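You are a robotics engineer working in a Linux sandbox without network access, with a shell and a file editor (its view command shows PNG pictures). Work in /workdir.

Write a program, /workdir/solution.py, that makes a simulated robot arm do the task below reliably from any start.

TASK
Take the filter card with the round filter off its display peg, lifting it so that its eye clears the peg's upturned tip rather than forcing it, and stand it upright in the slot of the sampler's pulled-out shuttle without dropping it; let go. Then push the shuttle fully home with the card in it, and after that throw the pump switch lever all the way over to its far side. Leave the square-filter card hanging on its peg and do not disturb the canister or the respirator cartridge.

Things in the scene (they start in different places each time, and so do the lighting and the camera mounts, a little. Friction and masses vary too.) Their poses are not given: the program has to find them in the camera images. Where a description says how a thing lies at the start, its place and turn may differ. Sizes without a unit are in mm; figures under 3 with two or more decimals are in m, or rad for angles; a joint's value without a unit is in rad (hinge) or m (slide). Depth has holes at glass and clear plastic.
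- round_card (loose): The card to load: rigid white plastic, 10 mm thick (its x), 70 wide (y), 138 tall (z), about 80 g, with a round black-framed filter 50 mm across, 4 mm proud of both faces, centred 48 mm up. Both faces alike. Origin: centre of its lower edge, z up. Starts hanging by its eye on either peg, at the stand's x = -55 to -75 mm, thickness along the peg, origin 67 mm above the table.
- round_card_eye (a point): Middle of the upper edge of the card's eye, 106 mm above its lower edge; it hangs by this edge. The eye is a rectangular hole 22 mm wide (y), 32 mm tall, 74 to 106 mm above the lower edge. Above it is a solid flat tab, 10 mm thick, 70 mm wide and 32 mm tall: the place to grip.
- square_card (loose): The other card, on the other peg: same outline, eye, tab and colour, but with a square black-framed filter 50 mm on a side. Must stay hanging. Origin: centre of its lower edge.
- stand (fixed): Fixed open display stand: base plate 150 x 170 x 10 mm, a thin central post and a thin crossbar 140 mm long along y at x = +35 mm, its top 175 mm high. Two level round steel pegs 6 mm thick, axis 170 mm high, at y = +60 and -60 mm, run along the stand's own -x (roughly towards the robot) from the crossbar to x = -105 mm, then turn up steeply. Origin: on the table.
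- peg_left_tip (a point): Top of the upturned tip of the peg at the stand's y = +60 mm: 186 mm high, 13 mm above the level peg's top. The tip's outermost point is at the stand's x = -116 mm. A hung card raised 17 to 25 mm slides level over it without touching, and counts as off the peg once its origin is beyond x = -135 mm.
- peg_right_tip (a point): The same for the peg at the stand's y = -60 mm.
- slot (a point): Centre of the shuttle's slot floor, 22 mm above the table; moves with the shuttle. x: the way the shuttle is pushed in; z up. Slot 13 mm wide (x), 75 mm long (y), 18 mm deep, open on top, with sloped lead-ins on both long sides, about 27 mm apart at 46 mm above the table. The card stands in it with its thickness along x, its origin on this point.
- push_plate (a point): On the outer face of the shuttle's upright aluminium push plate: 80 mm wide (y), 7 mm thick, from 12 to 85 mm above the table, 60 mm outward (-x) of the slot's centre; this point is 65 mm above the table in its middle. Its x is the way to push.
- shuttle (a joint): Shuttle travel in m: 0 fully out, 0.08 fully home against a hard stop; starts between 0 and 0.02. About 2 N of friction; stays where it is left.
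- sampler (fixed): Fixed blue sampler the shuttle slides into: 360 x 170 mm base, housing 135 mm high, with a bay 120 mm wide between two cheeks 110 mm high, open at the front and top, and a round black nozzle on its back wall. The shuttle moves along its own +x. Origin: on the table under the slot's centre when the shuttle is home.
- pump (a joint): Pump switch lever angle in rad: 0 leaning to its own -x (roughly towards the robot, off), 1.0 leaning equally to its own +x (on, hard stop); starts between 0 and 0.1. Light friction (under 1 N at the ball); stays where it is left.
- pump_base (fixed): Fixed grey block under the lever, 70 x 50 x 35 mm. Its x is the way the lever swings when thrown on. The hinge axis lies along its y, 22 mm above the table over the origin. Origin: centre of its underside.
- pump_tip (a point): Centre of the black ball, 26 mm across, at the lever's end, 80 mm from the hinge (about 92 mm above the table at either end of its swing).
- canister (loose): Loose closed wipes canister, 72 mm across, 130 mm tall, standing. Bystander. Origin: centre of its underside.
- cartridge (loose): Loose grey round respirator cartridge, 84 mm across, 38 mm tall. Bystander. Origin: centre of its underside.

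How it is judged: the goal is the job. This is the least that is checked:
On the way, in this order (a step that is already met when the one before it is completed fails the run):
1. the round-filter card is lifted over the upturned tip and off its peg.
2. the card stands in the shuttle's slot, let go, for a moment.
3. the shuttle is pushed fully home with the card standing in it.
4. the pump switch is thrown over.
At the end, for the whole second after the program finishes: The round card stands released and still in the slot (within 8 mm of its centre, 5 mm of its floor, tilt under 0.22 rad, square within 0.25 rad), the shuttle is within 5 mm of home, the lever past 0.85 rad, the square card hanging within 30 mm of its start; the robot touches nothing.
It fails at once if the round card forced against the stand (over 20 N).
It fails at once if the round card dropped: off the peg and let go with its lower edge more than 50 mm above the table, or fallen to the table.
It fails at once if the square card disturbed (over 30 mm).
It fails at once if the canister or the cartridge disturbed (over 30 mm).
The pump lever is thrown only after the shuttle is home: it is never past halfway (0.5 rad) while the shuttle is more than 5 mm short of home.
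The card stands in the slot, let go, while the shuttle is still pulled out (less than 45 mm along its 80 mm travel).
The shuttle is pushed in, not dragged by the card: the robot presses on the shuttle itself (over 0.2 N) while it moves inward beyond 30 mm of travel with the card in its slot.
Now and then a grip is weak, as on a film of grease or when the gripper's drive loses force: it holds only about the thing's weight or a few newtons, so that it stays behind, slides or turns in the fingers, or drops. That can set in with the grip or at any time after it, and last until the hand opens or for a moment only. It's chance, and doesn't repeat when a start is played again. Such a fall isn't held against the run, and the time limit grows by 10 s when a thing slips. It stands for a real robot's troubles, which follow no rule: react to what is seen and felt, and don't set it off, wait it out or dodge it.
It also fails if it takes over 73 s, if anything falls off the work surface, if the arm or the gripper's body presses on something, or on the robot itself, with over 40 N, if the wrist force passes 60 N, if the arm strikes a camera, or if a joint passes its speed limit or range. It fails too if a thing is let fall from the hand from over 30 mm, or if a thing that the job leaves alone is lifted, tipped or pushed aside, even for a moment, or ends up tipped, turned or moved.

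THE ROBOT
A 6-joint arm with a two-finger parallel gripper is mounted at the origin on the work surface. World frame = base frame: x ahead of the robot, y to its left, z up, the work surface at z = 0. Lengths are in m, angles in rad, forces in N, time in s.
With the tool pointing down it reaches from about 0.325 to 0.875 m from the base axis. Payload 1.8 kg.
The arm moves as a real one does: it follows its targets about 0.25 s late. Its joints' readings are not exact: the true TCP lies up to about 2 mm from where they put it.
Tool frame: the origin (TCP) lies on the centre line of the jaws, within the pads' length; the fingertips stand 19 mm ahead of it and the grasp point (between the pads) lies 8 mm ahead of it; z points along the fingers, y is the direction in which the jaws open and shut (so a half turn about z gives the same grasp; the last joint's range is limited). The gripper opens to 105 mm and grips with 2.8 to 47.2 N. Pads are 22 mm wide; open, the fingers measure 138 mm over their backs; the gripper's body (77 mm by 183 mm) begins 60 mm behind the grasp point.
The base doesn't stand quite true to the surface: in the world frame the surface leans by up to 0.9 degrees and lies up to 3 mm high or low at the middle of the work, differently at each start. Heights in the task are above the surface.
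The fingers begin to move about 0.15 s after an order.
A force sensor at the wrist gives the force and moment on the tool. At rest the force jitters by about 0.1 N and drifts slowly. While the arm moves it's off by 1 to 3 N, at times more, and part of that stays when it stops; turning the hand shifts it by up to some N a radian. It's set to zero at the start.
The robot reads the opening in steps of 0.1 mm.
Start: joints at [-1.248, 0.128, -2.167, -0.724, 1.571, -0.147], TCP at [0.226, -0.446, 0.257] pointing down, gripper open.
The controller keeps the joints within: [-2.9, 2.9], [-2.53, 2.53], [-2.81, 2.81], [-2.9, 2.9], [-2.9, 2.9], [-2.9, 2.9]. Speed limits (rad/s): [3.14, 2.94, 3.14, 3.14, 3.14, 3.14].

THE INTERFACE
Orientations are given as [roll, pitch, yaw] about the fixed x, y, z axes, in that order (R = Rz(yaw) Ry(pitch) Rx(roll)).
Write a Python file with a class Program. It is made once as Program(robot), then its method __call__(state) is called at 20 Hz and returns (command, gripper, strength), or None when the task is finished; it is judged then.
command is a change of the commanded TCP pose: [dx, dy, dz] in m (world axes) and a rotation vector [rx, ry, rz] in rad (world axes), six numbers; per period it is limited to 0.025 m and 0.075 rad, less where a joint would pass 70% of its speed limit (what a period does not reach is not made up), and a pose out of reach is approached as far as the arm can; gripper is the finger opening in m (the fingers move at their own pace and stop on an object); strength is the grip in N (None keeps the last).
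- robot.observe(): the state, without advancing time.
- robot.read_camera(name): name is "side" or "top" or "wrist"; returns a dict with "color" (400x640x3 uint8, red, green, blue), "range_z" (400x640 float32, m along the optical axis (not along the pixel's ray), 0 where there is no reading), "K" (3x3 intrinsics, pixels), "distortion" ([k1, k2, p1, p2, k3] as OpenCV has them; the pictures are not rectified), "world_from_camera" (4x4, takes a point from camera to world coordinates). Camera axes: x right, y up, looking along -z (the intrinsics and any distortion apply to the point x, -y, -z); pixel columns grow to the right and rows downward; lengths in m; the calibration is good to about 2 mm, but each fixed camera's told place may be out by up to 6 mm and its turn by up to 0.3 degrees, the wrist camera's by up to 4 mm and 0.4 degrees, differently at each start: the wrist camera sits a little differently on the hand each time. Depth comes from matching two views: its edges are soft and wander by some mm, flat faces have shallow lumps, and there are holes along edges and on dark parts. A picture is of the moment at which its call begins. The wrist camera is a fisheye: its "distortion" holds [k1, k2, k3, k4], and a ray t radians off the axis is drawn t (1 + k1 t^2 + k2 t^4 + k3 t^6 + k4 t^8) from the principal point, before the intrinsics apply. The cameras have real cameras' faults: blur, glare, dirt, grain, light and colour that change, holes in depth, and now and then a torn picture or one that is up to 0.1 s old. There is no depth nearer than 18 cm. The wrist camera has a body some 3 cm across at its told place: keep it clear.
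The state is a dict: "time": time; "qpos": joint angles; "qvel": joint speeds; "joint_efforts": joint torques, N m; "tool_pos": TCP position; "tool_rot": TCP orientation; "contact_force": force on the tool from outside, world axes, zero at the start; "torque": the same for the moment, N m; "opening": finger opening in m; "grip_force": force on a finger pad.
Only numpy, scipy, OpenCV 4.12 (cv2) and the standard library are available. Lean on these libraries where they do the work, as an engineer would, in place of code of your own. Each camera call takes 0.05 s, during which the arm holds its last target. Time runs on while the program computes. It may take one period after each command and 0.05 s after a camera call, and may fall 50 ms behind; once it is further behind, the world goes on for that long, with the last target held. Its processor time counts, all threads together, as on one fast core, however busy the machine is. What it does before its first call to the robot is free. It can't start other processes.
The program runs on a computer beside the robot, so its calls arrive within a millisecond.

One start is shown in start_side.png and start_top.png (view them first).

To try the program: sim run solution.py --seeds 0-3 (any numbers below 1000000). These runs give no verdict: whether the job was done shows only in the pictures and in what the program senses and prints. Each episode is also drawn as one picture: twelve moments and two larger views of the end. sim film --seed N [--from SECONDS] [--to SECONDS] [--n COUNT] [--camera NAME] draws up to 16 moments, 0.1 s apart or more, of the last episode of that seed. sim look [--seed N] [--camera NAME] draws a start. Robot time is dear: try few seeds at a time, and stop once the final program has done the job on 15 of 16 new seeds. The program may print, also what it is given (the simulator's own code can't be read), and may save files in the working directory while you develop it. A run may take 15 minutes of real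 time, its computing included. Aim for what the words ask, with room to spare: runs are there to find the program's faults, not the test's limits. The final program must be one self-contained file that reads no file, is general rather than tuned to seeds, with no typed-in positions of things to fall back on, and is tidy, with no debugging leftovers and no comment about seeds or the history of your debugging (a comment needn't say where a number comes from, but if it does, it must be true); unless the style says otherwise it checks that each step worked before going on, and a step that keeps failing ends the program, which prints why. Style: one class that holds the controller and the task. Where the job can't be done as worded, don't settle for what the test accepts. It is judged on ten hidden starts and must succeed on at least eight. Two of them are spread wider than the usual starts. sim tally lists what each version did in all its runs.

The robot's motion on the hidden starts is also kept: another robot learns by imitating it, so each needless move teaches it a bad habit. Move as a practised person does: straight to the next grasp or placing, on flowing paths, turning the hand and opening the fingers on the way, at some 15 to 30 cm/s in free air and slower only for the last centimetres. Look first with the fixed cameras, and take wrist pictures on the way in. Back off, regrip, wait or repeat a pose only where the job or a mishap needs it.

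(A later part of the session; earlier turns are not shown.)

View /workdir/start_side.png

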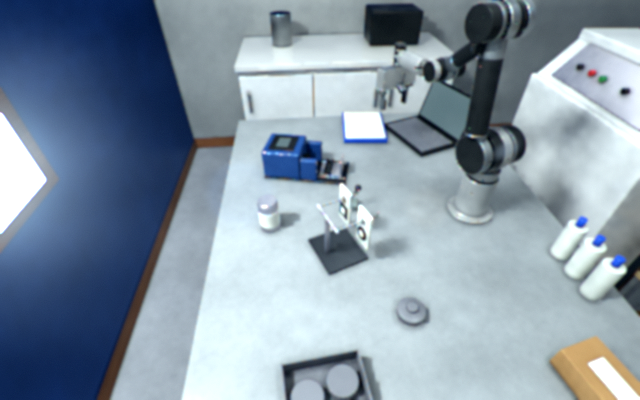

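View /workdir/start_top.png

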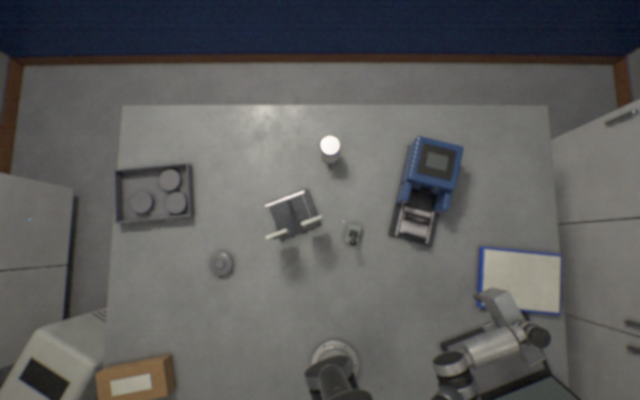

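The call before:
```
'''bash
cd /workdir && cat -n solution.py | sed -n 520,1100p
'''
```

```text
   520	        self.card.T = card.T
   521	        return True
   522	
   523	    def card_is_near(self, starts, freedom):
   524	        """Whether the recent views show the card close to one of the given poses; if so it is moved there."""
   525	        cards = [self.card_at(start) for start in starts]
   526	        counts = [self.fit(card, self.views, freedom, count=200) for card in cards]
   527	        if max(counts) < 80:
   528	            return False
   529	        self.card.T = cards[np.argmax(counts)].T
   530	        return True
   531	
   532	    def card_in_slot(self):
   533	        slot = self.slot_frame()
   534	        starts = [slot @ self.frame(rotvec=(0, lean, 0)) for lean in (0, -0.13, 0.13)]
   535	        if not self.card_is_near(starts, (0.002, 0.003, 0.002, 0.02, 0.1, 0.03, 0)):
   536	            return False
   537	        return self.card.T[2, 2] > np.cos(0.22) and np.linalg.norm(self.local(slot, self.card.T[:3, 3])) < 9 * MM
   538	
   539	    def card_on_peg(self):
   540	        starts = [self.hanging_frame(x, self.peg_y) for x in np.arange(-0.105, -0.04, 0.015)]
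   541	        return self.card_is_near(starts, (0.01, 0.004, 0, 0, 0, 0.1, 0))
   542	
   543	    def known_solids(self, with_pump=True):
   544	        solids = [(self.sampler.T, np.vstack([self.sampler_shape(self.sampler.joint), self.boxes(SAMPLER_BASE)])),
   545	                  (self.stand.T, self.boxes(STAND + STAND_BASE)), (self.other_card.T, self.boxes(CARD))]
   546	        return solids + [(self.pump.T, self.pump_shape(self.pump.joint))] * with_pump
   547	
   548	    def obstacle_points(self, solids):
   549	        """Points that fill the given solids, and what else the fixed cameras saw standing on the table."""
   550	        points = np.vstack([view.points[view.points[:, 2] > 0.02] for view in self.fixed_views])
   551	        points = self.without(points, self.sampler, (-175, -105), (225, 105))
   552	        points = self.without(points, self.stand, (-135, -120), (85, 120))
   553	        points = self.without(points, self.pump, (-65, -40), (50, 40))
   554	        clouds = [points[cKDTree(points).query(points, [10])[0][:, 0] < 0.012]]
   555	        for T, boxes in solids:
   556	            for box in boxes:
   557	                axes = [np.linspace(-half, half, int(2 * half / 0.015) + 2) for half in box[3:6] + box[6]]
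   558	                clouds.append(self.apply(T, np.stack(np.meshgrid(*axes), axis=-1).reshape(-1, 3) + box[:3]))
   559	        return np.vstack(clouds)
   560	
   561	    def locate_loose_card(self):
   562	        """Find the card among the points that no known thing accounts for, whichever way it lies."""
   563	        points = np.vstack([view.points for view in self.views])
   564	        points = points[np.linalg.norm(points[:, :2] - self.card.T[:2, 3], axis=1) < 0.35]
   565	        for T, boxes in self.known_solids():
   566	            points = points[self.distance(boxes, self.local(T, points)) > 6 * MM]
   567	        bystanders = cKDTree(self.obstacle_points([])[:, :2])
   568	        points = points[bystanders.query(points[:, :2])[0] > 0.011]
   569	        seen = np.zeros(AREA_CELLS, np.uint8)
   570	        seen[self.cells_of(points)] = 1
   571	        labels = cv2.connectedComponents(seen)[1][self.cells_of(points)]
   572	        eye, best = self.views[-1].T, 0
   573	        for label in np.flatnonzero(np.bincount(labels) > 100 * len(self.views)):
   574	            face = points[labels == label]
   575	            for _ in range(4):
   576	                centre = face.mean(axis=0)
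   577	                axes = np.linalg.svd(face - centre, full_matrices=False)[2]
   578	                off_plane = np.abs((face - centre) @ axes[2])
   579	                face = face[off_plane < max(4 * MM, np.percentile(off_plane, 85))]
   580	            middle, size, angle = cv2.minAreaRect(((face - centre) @ axes[:2].T).astype(np.float32))
   581	            if not (0.09 < max(size) < 0.165 and 0.04 < min(size) < 0.095):
   582	                continue
   583	            angle = np.radians(angle) + (np.pi / 2 if size[1] > size[0] else 0)
   584	            length = np.array([np.cos(angle), np.sin(angle)]) @ axes[:2]
   585	            normal = axes[2] * np.sign(axes[2] @ (eye[:3, 3] - centre))
   586	            for up in (length, -length):
   587	                card = self.card_at(np.eye(4), lowest=0)
   588	                origin = centre + middle @ axes[:2] - 0.069 * up - 0.006 * normal
   589	                card.T[:3] = np.c_[normal, np.cross(up, normal), up, origin]
   590	                count = self.fit(card, [SimpleNamespace(points=face, T=eye)], (0.005, 0.003, 0.005, 0.03, 0.05, 0.05, 0),
   591	                                 gate=0.02, noise=MM, count=1000)
   592	                if count > max(best, 0.5 * len(face)):
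   593	                    best, self.card.T = count, card.T
   594	        return best > 0
   595	
   596	    # ------------------------------------------------------------------ motion
   597	
   598	    @property
   599	    def tool(self):
   600	        """The measured tool frame."""
   601	        T = self.frame(self.state["tool_pos"], Rotation.from_euler("xyz", self.state["tool_rot"]).as_rotvec())
   602	        return np.linalg.inv(self.world_from_table) @ T
   603	
   604	    def force_guard(self, direction, threshold):
   605	        """A test of whether the force against `direction` has risen by `threshold` since now."""
   606	        baseline = np.median(self.forces, axis=0)
   607	        return lambda: (baseline - self.forces[-1]) @ direction > threshold
   608	
   609	    def arrived(self, tolerance=2.5 * MM):
   610	        return np.linalg.norm(self.tool[:3, 3] - self.pose[:3]) < tolerance
   611	
   612	    def shifted(self, offset):
   613	        return self.pose + np.r_[offset, 0, 0, 0]
   614	
   615	    def command(self, pose):
   616	        old, new = (self.world_from_table @ self.hand_frame(p) for p in (self.pose, pose))
   617	        turn = Rotation.from_matrix(new[:3, :3] @ old[:3, :3].T).as_rotvec()
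   618	        self.pose, self.command_time = pose, self.state["time"]
   619	        return np.r_[new[:3, 3] - old[:3, 3], turn], self.opening, self.strength
   620	
   621	    def wait(self, seconds, until=None, watch=None):
   622	        """Hold the target for a time, or until a condition is met. Returns whether it was."""
   623	        self.speed = 0.0
   624	        end = self.state["time"] + seconds
   625	        while self.state["time"] < end - 1e-6:
   626	            if until and until():
   627	                return True
   628	            yield self.command(self.pose)
   629	            if watch:
   630	                watch()
   631	        return False
   632	
   633	    @staticmethod
   634	    def sample_path(start, legs):
   635	        """Poses along the legs, with rounded corners; the last column counts the legs."""
   636	        knots = np.c_[np.vstack([start] + [leg[0] for leg in legs]), np.arange(len(legs) + 1)]
   637	        lengths = np.linalg.norm(np.diff(knots[:, :3], axis=0), axis=1) + 1e-9
   638	        t = np.linspace(0, 1, 12)[:, None]
   639	        pieces, last = [], knots[0]
   640	        for i in range(1, len(legs)):
   641	            radius = legs[i - 1][2]
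   642	            entry = knots[i] + (knots[i - 1] - knots[i]) * min(radius / lengths[i - 1], 1 if i == 1 else 0.5)
   643	            leave = knots[i] + (knots[i + 1] - knots[i]) * min(radius / lengths[i], 0.5)
   644	            corner = (1 - t) ** 2 * entry + 2 * t * (1 - t) * knots[i] + t ** 2 * leave
   645	            pieces += [(last + (entry - last) * t)[:-1], corner[:-1]]
   646	            last = leave
   647	        path = np.vstack(pieces + [last + (knots[-1] - last) * t])
   648	        return path[np.r_[True, np.diff(path[:, 6]) > 1e-9]]
   649	
   650	    def move(self, route, watch=None, every=3, stop=None, through=False):
   651	        """Follow legs of (pose, speed, corner radius). Returns True if stop() ended the move early.
   652	
   653	        route: the legs, or a function that gives them anew as the estimates improve.
   654	        watch: called every few periods to use the cameras.
   655	        through: do not brake at the end; the next move takes over the speed and curves away from the heading.
   656	        """
   657	        start, progress, tick = self.pose, 0.0, 0
   658	        lead_in = [(start + self.heading * self.speed * 0.2, self.speed, 1.0)] if self.speed > 0.045 else []
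   659	        while not (stop and stop()):
   660	            legs = lead_in + (route() if callable(route) else route)
   661	            path = self.sample_path(start, legs)
   662	            steps = np.diff(path[:, :6], axis=0)
   663	            lengths = np.maximum(np.linalg.norm(steps[:, :3], axis=1), TURN_RADIUS * np.linalg.norm(steps[:, 3:], axis=1)) + 1e-9
   664	            along = np.r_[0, np.cumsum(lengths)]
   665	            here = np.interp(progress, path[:, 6], along)
   666	            i = min(np.searchsorted(along, here, side="right"), len(along) - 1)
   667	
   668	            limits = np.array([leg[1] for leg in legs])[np.minimum(path[:, 6].astype(int), len(legs) - 1)]
   669	            bends = np.linalg.norm(np.diff(steps[:, :3] / lengths[:, None], axis=0), axis=1) + 1e-9
   670	            limits[1:-1] = np.minimum(limits[1:-1], np.sqrt(ACCELERATION * (lengths[1:] + lengths[:-1]) / bends))
   671	            limits[-1] *= through
   672	            braking = np.sqrt(limits[i:] ** 2 + ACCELERATION * (along[i:] - here)).min()
   673	
   674	            # A camera call holds the target for a period; the next step makes up for it.
   675	            elapsed = np.clip(self.state["time"] - self.command_time, PERIOD, 2 * PERIOD)
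   676	            self.speed = min(self.speed + ACCELERATION * elapsed, legs[min(int(progress), len(legs) - 1)][1], braking)
   677	            self.heading = steps[i - 1] / lengths[i - 1]
   678	            advance = min(max(self.speed, 0.008) * elapsed, MAX_STEP)
   679	            step = np.array([np.interp(here + advance, along, column) for column in path.T[:6]]) - self.pose
   680	            before, after = (self.arm_posture(self.hand_frame(pose))[0] for pose in (self.pose, self.pose + step))
   681	            share = 1 / max(1, np.linalg.norm(step[:3]) / MAX_STEP, np.linalg.norm(step[3:]) / MAX_TURN,
   682	                            np.abs(after - before).max() / MAX_JOINT_STEP)
   683	            progress = np.interp(here + share * advance, along, path[:, 6])
   684	            yield self.command(self.pose + share * step)
   685	            if share == 1 and here + advance >= along[-1]:
   686	                self.speed *= through
   687	                return False
   688	            tick += 1
   689	            if watch and tick % every == 0:
   690	                watch()
   691	        return True
   692	
   693	    def halt(self):
   694	        """Take the target back to where the lagging hand is, so that it goes no further."""
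   695	        self.speed = 0.0
   696	        step = self.tool[:3, 3] - self.pose[:3]
   697	        yield self.command(self.shifted(step * min(1, MAX_STEP / (np.linalg.norm(step) + 1e-9))))
   698	
   699	    def press(self, route, touching):
   700	        """Follow a route until touching() is true, and then press no further. Returns whether it became so."""
   701	        if (yield from self.move(route, stop=touching)) or (yield from self.wait(0.45, touching)):
   702	            yield from self.halt()
   703	            return True
   704	        return False
   705	
   706	    def rise(self, height, watch=None):
   707	        """Go straight up, and hand over to the next move only once the lagging arm is well on its way."""
   708	        enough = self.tool[2, 3] + 0.4 * height
   709	        yield from self.move([(self.shifted((0, 0, height)), MEDIUM if height < 0.1 else FAST, 0)], watch)
   710	        yield from self.wait(0.6, lambda: self.tool[2, 3] > enough)
   711	
   712	    def grip(self, strength, width):
   713	        """Close the fingers. Returns whether they stopped on something of the given width."""
   714	        def closed():
   715	            gap = self.state["opening"] - width
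   716	            return gap < -4 * MM or (gap < 3 * MM and self.state["grip_force"] > 0.5 * strength)
   717	
   718	        self.opening, self.strength = 0.0, strength
   719	        yield from self.wait(1.2, closed)
   720	        return abs(self.state["opening"] - width) < 3 * MM
   721	
   722	    def release(self, opening):
   723	        gripped = self.state["opening"]
   724	        self.opening = opening
   725	        yield from self.wait(1.0, lambda: self.state["opening"] > gripped + 8 * MM)
   726	
   727	    def pusher(self, thing, standoff, depth, turn=0.0, roll=0.0, pitch=0.0):
   728	        """finger_at(x, height): the hand pose for pushing along a thing's x with the back of the leading finger.
   729	
   730	        That back is `standoff` behind the given point and the fingertip `depth` below it.
   731	        """
   732	        hand = (self.frame(rotvec=(roll, pitch, 0)) @ self.hand_frame((0, 0, 0, 0, 0, np.pi / 2 + turn))
   733	                @ self.frame((0, -self.opening / 2 - FINGER_THICKNESS - standoff, depth - FINGERTIP)))
   734	        return lambda x, height: self.hand_pose(thing.T @ self.frame((x, 0, height)) @ hand)
   735	
   736	    def push_to_stop(self, route, finger_at_stop):
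   737	        """Push with a weakly held finger, which gives way at a hard stop. Returns whether it did so at the right place."""
   738	        self.strength = PUSH_GRIP
   739	        stopped = yield from self.press(route, lambda: self.state["opening"] < self.opening - 2 * MM)
   740	        return stopped and np.linalg.norm(self.pose[:2] - finger_at_stop[:2]) < 9 * MM
   741	
   742	    # ------------------------------------------------------------------ task
   743	
   744	    def run(self):
   745	        """Each step checks its own result and returns the step that follows from it, or None when all is done."""
   746	        if not any(self.survey() for _ in range(4)):
   747	            raise RuntimeError("the fixed cameras do not show the sampler and the stand")
   748	        told = self.robot.read_camera("wrist")["world_from_camera"]
   749	        self.camera_from_tool = np.linalg.inv(told) @ self.world_from_table @ self.tool
   750	        self.pose = self.hand_pose(self.tool)
   751	        step, tries = self.choose_card, {}
   752	        while step:
   753	            name = step.__name__.replace("_", " ")
   754	            tries[name] = tries.get(name, 0) + 1
   755	            if tries[name] > 5:
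   756	                raise RuntimeError(f"'{name}' was tried five times and the job is still not done")
   757	            step = yield from step()
   758	
   759	    def choose_card(self):
   760	        """Head for the front of the stand, looking on the way, until it is plain which filter is round."""
< truncated lines 242-345 >
...eld[:3, 3].copy())
   865	                if np.ptp(recent, axis=0).max() < 2.5 * MM:
   866	                    self.held[:3, 3] = np.mean(recent, axis=0)
   867	                if self.held[:3, 2] @ before[:3, 2] > np.cos(0.045):
   868	                    self.held[:3, :3] = before[:3, :3]
   869	                if np.linalg.norm(self.held[:3, 3] - first_grip[:3, 3]) > 6 * MM:
   870	                    self.strength = FIRM_GRIP
   871	            if np.linalg.norm(view.T[:2, 3] - self.slot_frame()[:2, 3]) < 0.3:
   872	                self.track_sampler(self.views)
   873	
   874	        def above_slot(height):
   875	            card = self.slot_frame() @ self.frame((0, aim, height), (0, 0, facing))
   876	            return self.hand_pose(card @ np.linalg.inv(self.held))
   877	
   878	        def offset():
   879	            return self.local(self.slot_frame(), (self.tool @ self.held)[:3, 3]) - (0, aim, 0)
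   880	
   881	        def lined_up():
   882	            return self.card_gone() or (np.abs(offset()[:2]) < (5 * MM, 1.5 * MM)).all()
   883	
   884	        def carry_route():
   885	            corners = [(-0.168, self.peg_y - 0.015)] + [(-0.172, -0.09)] * (self.peg_y > 0)
   886	            past_pegs = [(self.pose_at_stand((x, y, CARRY_HEIGHT + first_grip[2, 3])), FAST, 0.08) for x, y in corners]
   887	            return past_pegs * self.held_by_tab + [
   888	                (above_slot(CARRY_HEIGHT - SLOT_FLOOR), FAST, 0.04), (above_slot(0.06), MEDIUM, MM),
   889	                (above_slot(0.035), SLOW, MM), (above_slot(0.022), 0.04, 0)]
   890	
   891	        self.strength = CARRY_GRIP if self.held_by_tab else FIRM_GRIP
   892	        yield from self.move(carry_route, watch, stop=self.card_gone, through=True)
   893	        speed, side = 0.035, 0
   894	        for next_aim in (2 * MM, -2.5 * MM, 5.5 * MM, -6 * MM, None):
   895	            if not lined_up():
   896	                yield from self.move([(above_slot(0.023), SLOW, 0)])
   897	                yield from self.wait(1.0, lined_up, watch)
   898	                speed = CREEP
   899	            self.strength = CARRY_GRIP
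   900	            touching = self.force_guard(DOWN, 3.5)
   901	            yield from self.press([(above_slot(0.003), speed, MM), (above_slot(-0.0035), 0.015, 0)],
   902	                                  lambda: touching() or self.card_gone())
   903	            if self.card_gone():
   904	                return self.find_card
   905	            watch()
   906	            if offset()[2] < 7 * MM:
   907	                break
   908	            if next_aim is None:
   909	                raise RuntimeError("the card does not go into the slot")
   910	            # It stands on one of the slot's end walls: lift it and try a little to one side.
   911	            side = side or -np.sign(offset()[1])
   912	            aim, speed = side * next_aim, CREEP
   913	            yield from self.rise(0.01)
   914	            yield from self.move(lambda: [(above_slot(0.028), SLOW, 0)], watch, stop=self.card_gone)
   915	            yield from self.wait(0.3, watch=watch)
   916	        yield from self.release(WIDE_OPEN)
   917	        yield from self.rise(0.04 if self.held_by_tab else 0.08)
   918	        return self.push_shuttle
   919	
   920	    def find_card(self):
   921	        """Look for a card that is not where it should be, from above the place where it was last seen."""
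   922	        yield from self.halt()
   923	        self.opening, self.strength = NARROW_OPEN if self.state["opening"] < 0.05 else WIDE_OPEN, CARRY_GRIP
   924	        if self.pose[2] < 0.25:
   925	            yield from self.rise(0.265 - self.pose[2])
   926	        last = self.card.T[:2, 3].copy()
   927	        for offset in ((-0.1, -0.08), (-0.03, -0.18), (-0.1, 0.04)):
   928	            place = last + offset
   929	            place *= max(1, 0.33 / np.hypot(*place))
   930	            yield from self.move([(np.r_[place, 0.27, 0, 0, np.pi / 2], FAST, 0)])
   931	            yield from self.wait(0.5)
   932	            self.views.clear()
   933	            yield from self.wait(0.25, watch=self.look)
   934	            if not self.views:
   935	                continue
   936	            if self.card_on_peg():
   937	                return self.grip_tab
   938	            self.track_sampler(self.views)
   939	            self.card_seated = self.card_in_slot()
   940	            if self.card_seated:
   941	                return self.push_shuttle
   942	            if self.locate_loose_card():
   943	                return self.pick_up_card
   944	        raise RuntimeError("the card is lost from sight")
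   945	
   946	    def clear_of_table(self, hand):
   947	        """The hand pose for a tool frame, raised if need be so that the fingertips are just off the table."""
   948	        tips = self.apply(hand, list(product((-0.011, 0.011), (-0.055, 0.055), [FINGERTIP])))
   949	        return self.hand_pose(hand) + (0, 0, max(0, 2 * MM - tips[:, 2].min()), 0, 0, 0)
   950	
   951	    def grips_across(self, card, slants, heights, obstacles, gap):
   952	        """Usable grips across a lying card's width, as tool frames in the card's frame, in the order given."""
   953	        for slant, height in product(slants, heights):
   954	            grip = self.frame((0, 0, height), (0, -np.pi / 2 - slant, 0)) @ self.frame((0, 0, -GRASP_POINT))
   955	            poses = [self.clear_of_table(card @ grip @ self.frame(rotvec=(0, 0, turn))) for turn in (0, np.pi)]
   956	            for pose in sorted(poses, key=lambda pose: abs(pose[5] - self.pose[5])):
   957	                if np.linalg.norm(pose[3:5]) < 0.93 and self.usable(pose, obstacles, gap):
   958	                    yield np.linalg.inv(card) @ self.hand_frame(pose)
   959	
   960	    def usable(self, pose, obstacles, gap):
   961	        return self.reachable(pose) and self.clearance(pose, ACROSS_OPEN, obstacles) > gap
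   962	
   963	    def plan_slot_grip(self, card, obstacles, slants=(0.8, 0.65, 0.9, 1.2, 1.55), heights=(0.12, 0.1), gap=7 * MM):
   964	        """A grip slanted so that the hand can also stand the card in the slot, with the card's turn there; or None."""
   965	        for grip, turn in product(self.grips_across(card, slants, heights, obstacles, gap), (0, np.pi)):
   966	            if self.usable(self.hand_pose(self.slot_frame() @ self.frame(rotvec=(0, 0, turn)) @ grip), obstacles, 7 * MM):
   967	                return grip, turn
   968	        return None
   969	
   970	    def plan_relay(self, obstacles):
   971	        """Any grip on the card, and a hand pose that lays it where there is room for a slanted grip."""
   972	        grips = list(self.grips_across(self.card.T, (0, 0.3, -0.3, 0.6, -0.6), (0.07, 0.095, 0.04, 0.12, 0.015), obstacles, 6 * MM))
   973	        lying = np.array([[0, 0, 1, -0.069], [0, -1, 0, 0], [1, 0, 0, 0.009], [0, 0, 0, 1]])
   974	        spots = [self.frame(rotvec=(0, 0, bearing)) @ self.frame((reach, 0, 0), (0, 0, heading)) @ lying
   975	                 for reach, bearing, heading in product((0.37, 0.42), np.arange(-0.6, 0.81, 0.14), (0, 0.6, -0.6, 1.2, -1.2))]
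   976	        for spot in sorted(spots, key=lambda spot: np.linalg.norm(spot[:2, 3] - self.card.T[:2, 3])) * bool(grips):
   977	            if self.distance(self.boxes(CARD), self.local(spot, obstacles)).min() < 0.025:
   978	                continue
   979	            if self.plan_slot_grip(spot, obstacles, [0.8], [0.12], 0.018):
   980	                for grip in grips[:6]:
   981	                    pose = self.clear_of_table(spot @ grip) + (0, 0, 3 * MM, 0, 0, 0)
   982	                    if self.usable(pose, obstacles, 0.012):
   983	                        return grip, pose
   984	        raise RuntimeError("the fallen card lies where the hand cannot get at it")
   985	
   986	    def pick_up_card(self):
   987	        """Take a fallen card by its long edges: to the slot if the hand has room for that, or else to a better spot."""
   988	        obstacles = self.obstacle_points(self.known_solids())
   989	        plan, relay = self.plan_slot_grip(self.card.T, obstacles), None
   990	        if plan:
   991	            grip, self.placing_turn = plan
   992	        else:
   993	            grip, relay = self.plan_relay(obstacles)
   994	        card = self.card_at(self.card.T, lowest=0)
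   995	
   996	        def above(height):
   997	            return self.hand_pose(card.T @ grip) + (0, 0, height, 0, 0, 0)
   998	
   999	        def watch():
  1000	            if self.look():
  1001	                self.fit(card, self.views, (0, 0.002, 0.002, 0.02, 0, 0, 0), noise=MM)
  1002	
  1003	        self.opening, top = ACROSS_OPEN, 0.27 - above(0)[2]
  1004	        yield from self.move(lambda: [(above(top), FAST, 0.04), (above(0.08), FAST, MM), (above(0.02), MEDIUM, 0)], watch)
  1005	        yield from self.wait(0.8, lambda: self.arrived(4 * MM))
  1006	        on_table = self.clear_of_table(self.hand_frame(above(-3 * MM)))[2] > above(-2 * MM)[2]
  1007	        route = [(above(0.007), 0.03, MM), (above(-0.005 * on_table), 0.008, 0)]
  1008	        if (yield from self.press(route, self.force_guard(DOWN, 4))):
  1009	            yield self.command(self.shifted((0, 0, 1.5 * MM)))
  1010	        if not (yield from self.grip(FIRM_GRIP, 2 * CARD_HALF_WIDTH)):
  1011	            yield from self.release(ACROSS_OPEN)
  1012	            return self.find_card
  1013	        self.held, self.held_by_tab = np.linalg.inv(grip), False
  1014	        self.held[:3, 3] = self.local(self.tool, card.T[:3, 3]) * (1, 0, 1)
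  1015	        yield from self.rise((0.3 if plan else 0.25) - self.pose[2])
  1016	        if plan or self.card_gone():
  1017	            return self.find_card if self.card_gone() else self.stand_in_slot
  1018	
  1019	        route = [(np.r_[relay[:2], 0.25, relay[3:]], FAST, 0.04), (relay + (0, 0, 0.025, 0, 0, 0), MEDIUM, 0)]
  1020	        if not (yield from self.move(route, stop=self.card_gone)):
  1021	            yield from self.wait(0.3)
  1022	            yield from self.press([(relay, 0.025, 0)], self.force_guard(DOWN, 4))
  1023	            yield from self.release(ACROSS_OPEN)
  1024	        self.card.T = self.tool @ self.held
  1025	        return self.find_card
  1026	
  1027	    def push_shuttle(self):
  1028	        """Push the plate home with the back of one finger; the wide-open jaws keep the hand's body off the card."""
  1029	        def at(travel, height=PLATE_TOP):
  1030	            return finger_at(travel - TRAVEL - PLATE_OFFSET, height)
  1031	
  1032	        self.opening, standoff = WIDE_OPEN, 0.02
  1033	        for pitch in np.arange(0, 0.31, 0.05):  # leaning the hand forward lets the arm reach closer to its base
  1034	            finger_at = self.pusher(self.sampler, 0, 0.02, pitch=pitch)
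  1035	            if self.reachable(at(self.sampler.joint - standoff)):
  1036	                break
  1037	        else:
  1038	            raise RuntimeError("the push plate is out of reach")
  1039	        self.views.clear()
  1040	        start, top = self.sampler.joint, self.pose[2]
  1041	        route = [(at(start + 0.07, top), FAST, 0.03), (at(start - standoff, max(top - 0.03, 0.165)), FAST, 0.03),
  1042	                 (at(start - standoff, 0.14), MEDIUM, 0)]
  1043	        yield from self.move(route, self.look, every=2, through=True)
  1044	        self.track_sampler(self.views)
  1045	        if not (self.card_seated or self.card_in_slot()):
  1046	            return self.find_card
  1047	
  1048	        # A gentle first touch and a gentle arrival keep the card from rocking in its slot.
  1049	        start = self.sampler.joint
  1050	        route = [(at(start - 0.012), MEDIUM, 0.012)]
  1051	        if start < 0.05:
  1052	            route += [(at(start + 0.013), 0.028, MM), (at(start + 0.02), 0.05, MM), (at(TRAVEL - 0.007), SLOW, MM)]
  1053	        if (yield from self.push_to_stop(route + [(at(TRAVEL + 0.014), CREEP, 0)], at(TRAVEL))):
  1054	            self.sampler.joint = TRAVEL
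  1055	        yield from self.move([(at(TRAVEL - 0.02, 0.095), MEDIUM, 0.015), (at(TRAVEL - 0.03, 0.13), FAST, 0)], through=True)
  1056	        return self.throw_lever
  1057	
  1058	    def plan_lever_push(self):
  1059	        """The least turned and tilted hand that reaches the lever and clears the pump's neighbours."""
  1060	        obstacles = self.obstacle_points(self.known_solids(with_pump=False) + [(self.slot_frame(), self.boxes(CARD))])
  1061	        obstacles = obstacles[np.linalg.norm(obstacles[:, :2] - self.pump.T[:2, 3], axis=1) < 0.3]
  1062	        best, best_gap = None, 2 * MM
  1063	        for angles in sorted(product((0, 0.3, -0.3, 0.6, -0.6), (0, 0.25, -0.25, 0.5, -0.5), (0, 0.15, 0.3)), key=np.linalg.norm):
  1064	            finger_at = self.pusher(self.pump, BALL_RADIUS, 0.009, *angles)
  1065	            poses = [finger_at(x, self.lever_point(0)[2]) for x in (-0.06, -0.005, 0.05)]
  1066	            if self.reachable(poses[0]) and self.reachable(poses[-1]):
  1067	                gap = min(self.clearance(pose, self.opening, obstacles) for pose in poses)
  1068	                if gap > best_gap + 2 * MM:
  1069	                    best, best_gap = finger_at, gap
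  1070	                if best_gap > 0.018:
  1071	                    break
  1072	        if best is None:
  1073	            raise RuntimeError("the hand cannot get at the pump lever without touching a neighbour")
  1074	        return best
  1075	
  1076	    def throw_lever(self):
  1077	        """See on the way that the shuttle is home, push the lever's ball to its far stop, and see that it stays."""
  1078	        if not (self.pump_seen or self.find_pump(self.overview[::2])):
  1079	            raise RuntimeError("the pump switch was not found")
  1080	        self.opening = NARROW_OPEN
  1081	        finger_at, seen = self.plan_lever_push(), []
  1082	        far, _, height = self.lever_point(1)
  1083	
  1084	        def behind_ball(gap, height):
  1085	            return finger_at(self.lever_point(self.pump.joint)[0] - gap, height)
  1086	
  1087	        def watch():
  1088	            if self.look():
  1089	                seen.append(self.views[-1])
  1090	                self.track_pump(self.views)
  1091	                if len(seen) == 3:
  1092	                    self.read_joint(self.sampler, seen, np.arange(0, 0.09, 2 * MM), PLATE_BOX)
  1093	                    self.track_sampler(seen)
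  1094	
  1095	        self.views.clear()
  1096	        up = self.shifted((0, 0, max(0.2 - self.pose[2], 0)))
  1097	        yield from self.move(lambda: [(up, FAST, 0.04), (behind_ball(0.022, 0.19), FAST, 0.05),
  1098	                                      (behind_ball(0.02, 0.13), MEDIUM, 0)], watch, through=True)
  1099	        if self.sampler.joint < TRAVEL - 3 * MM:
  1100	            yield from self.halt()
```

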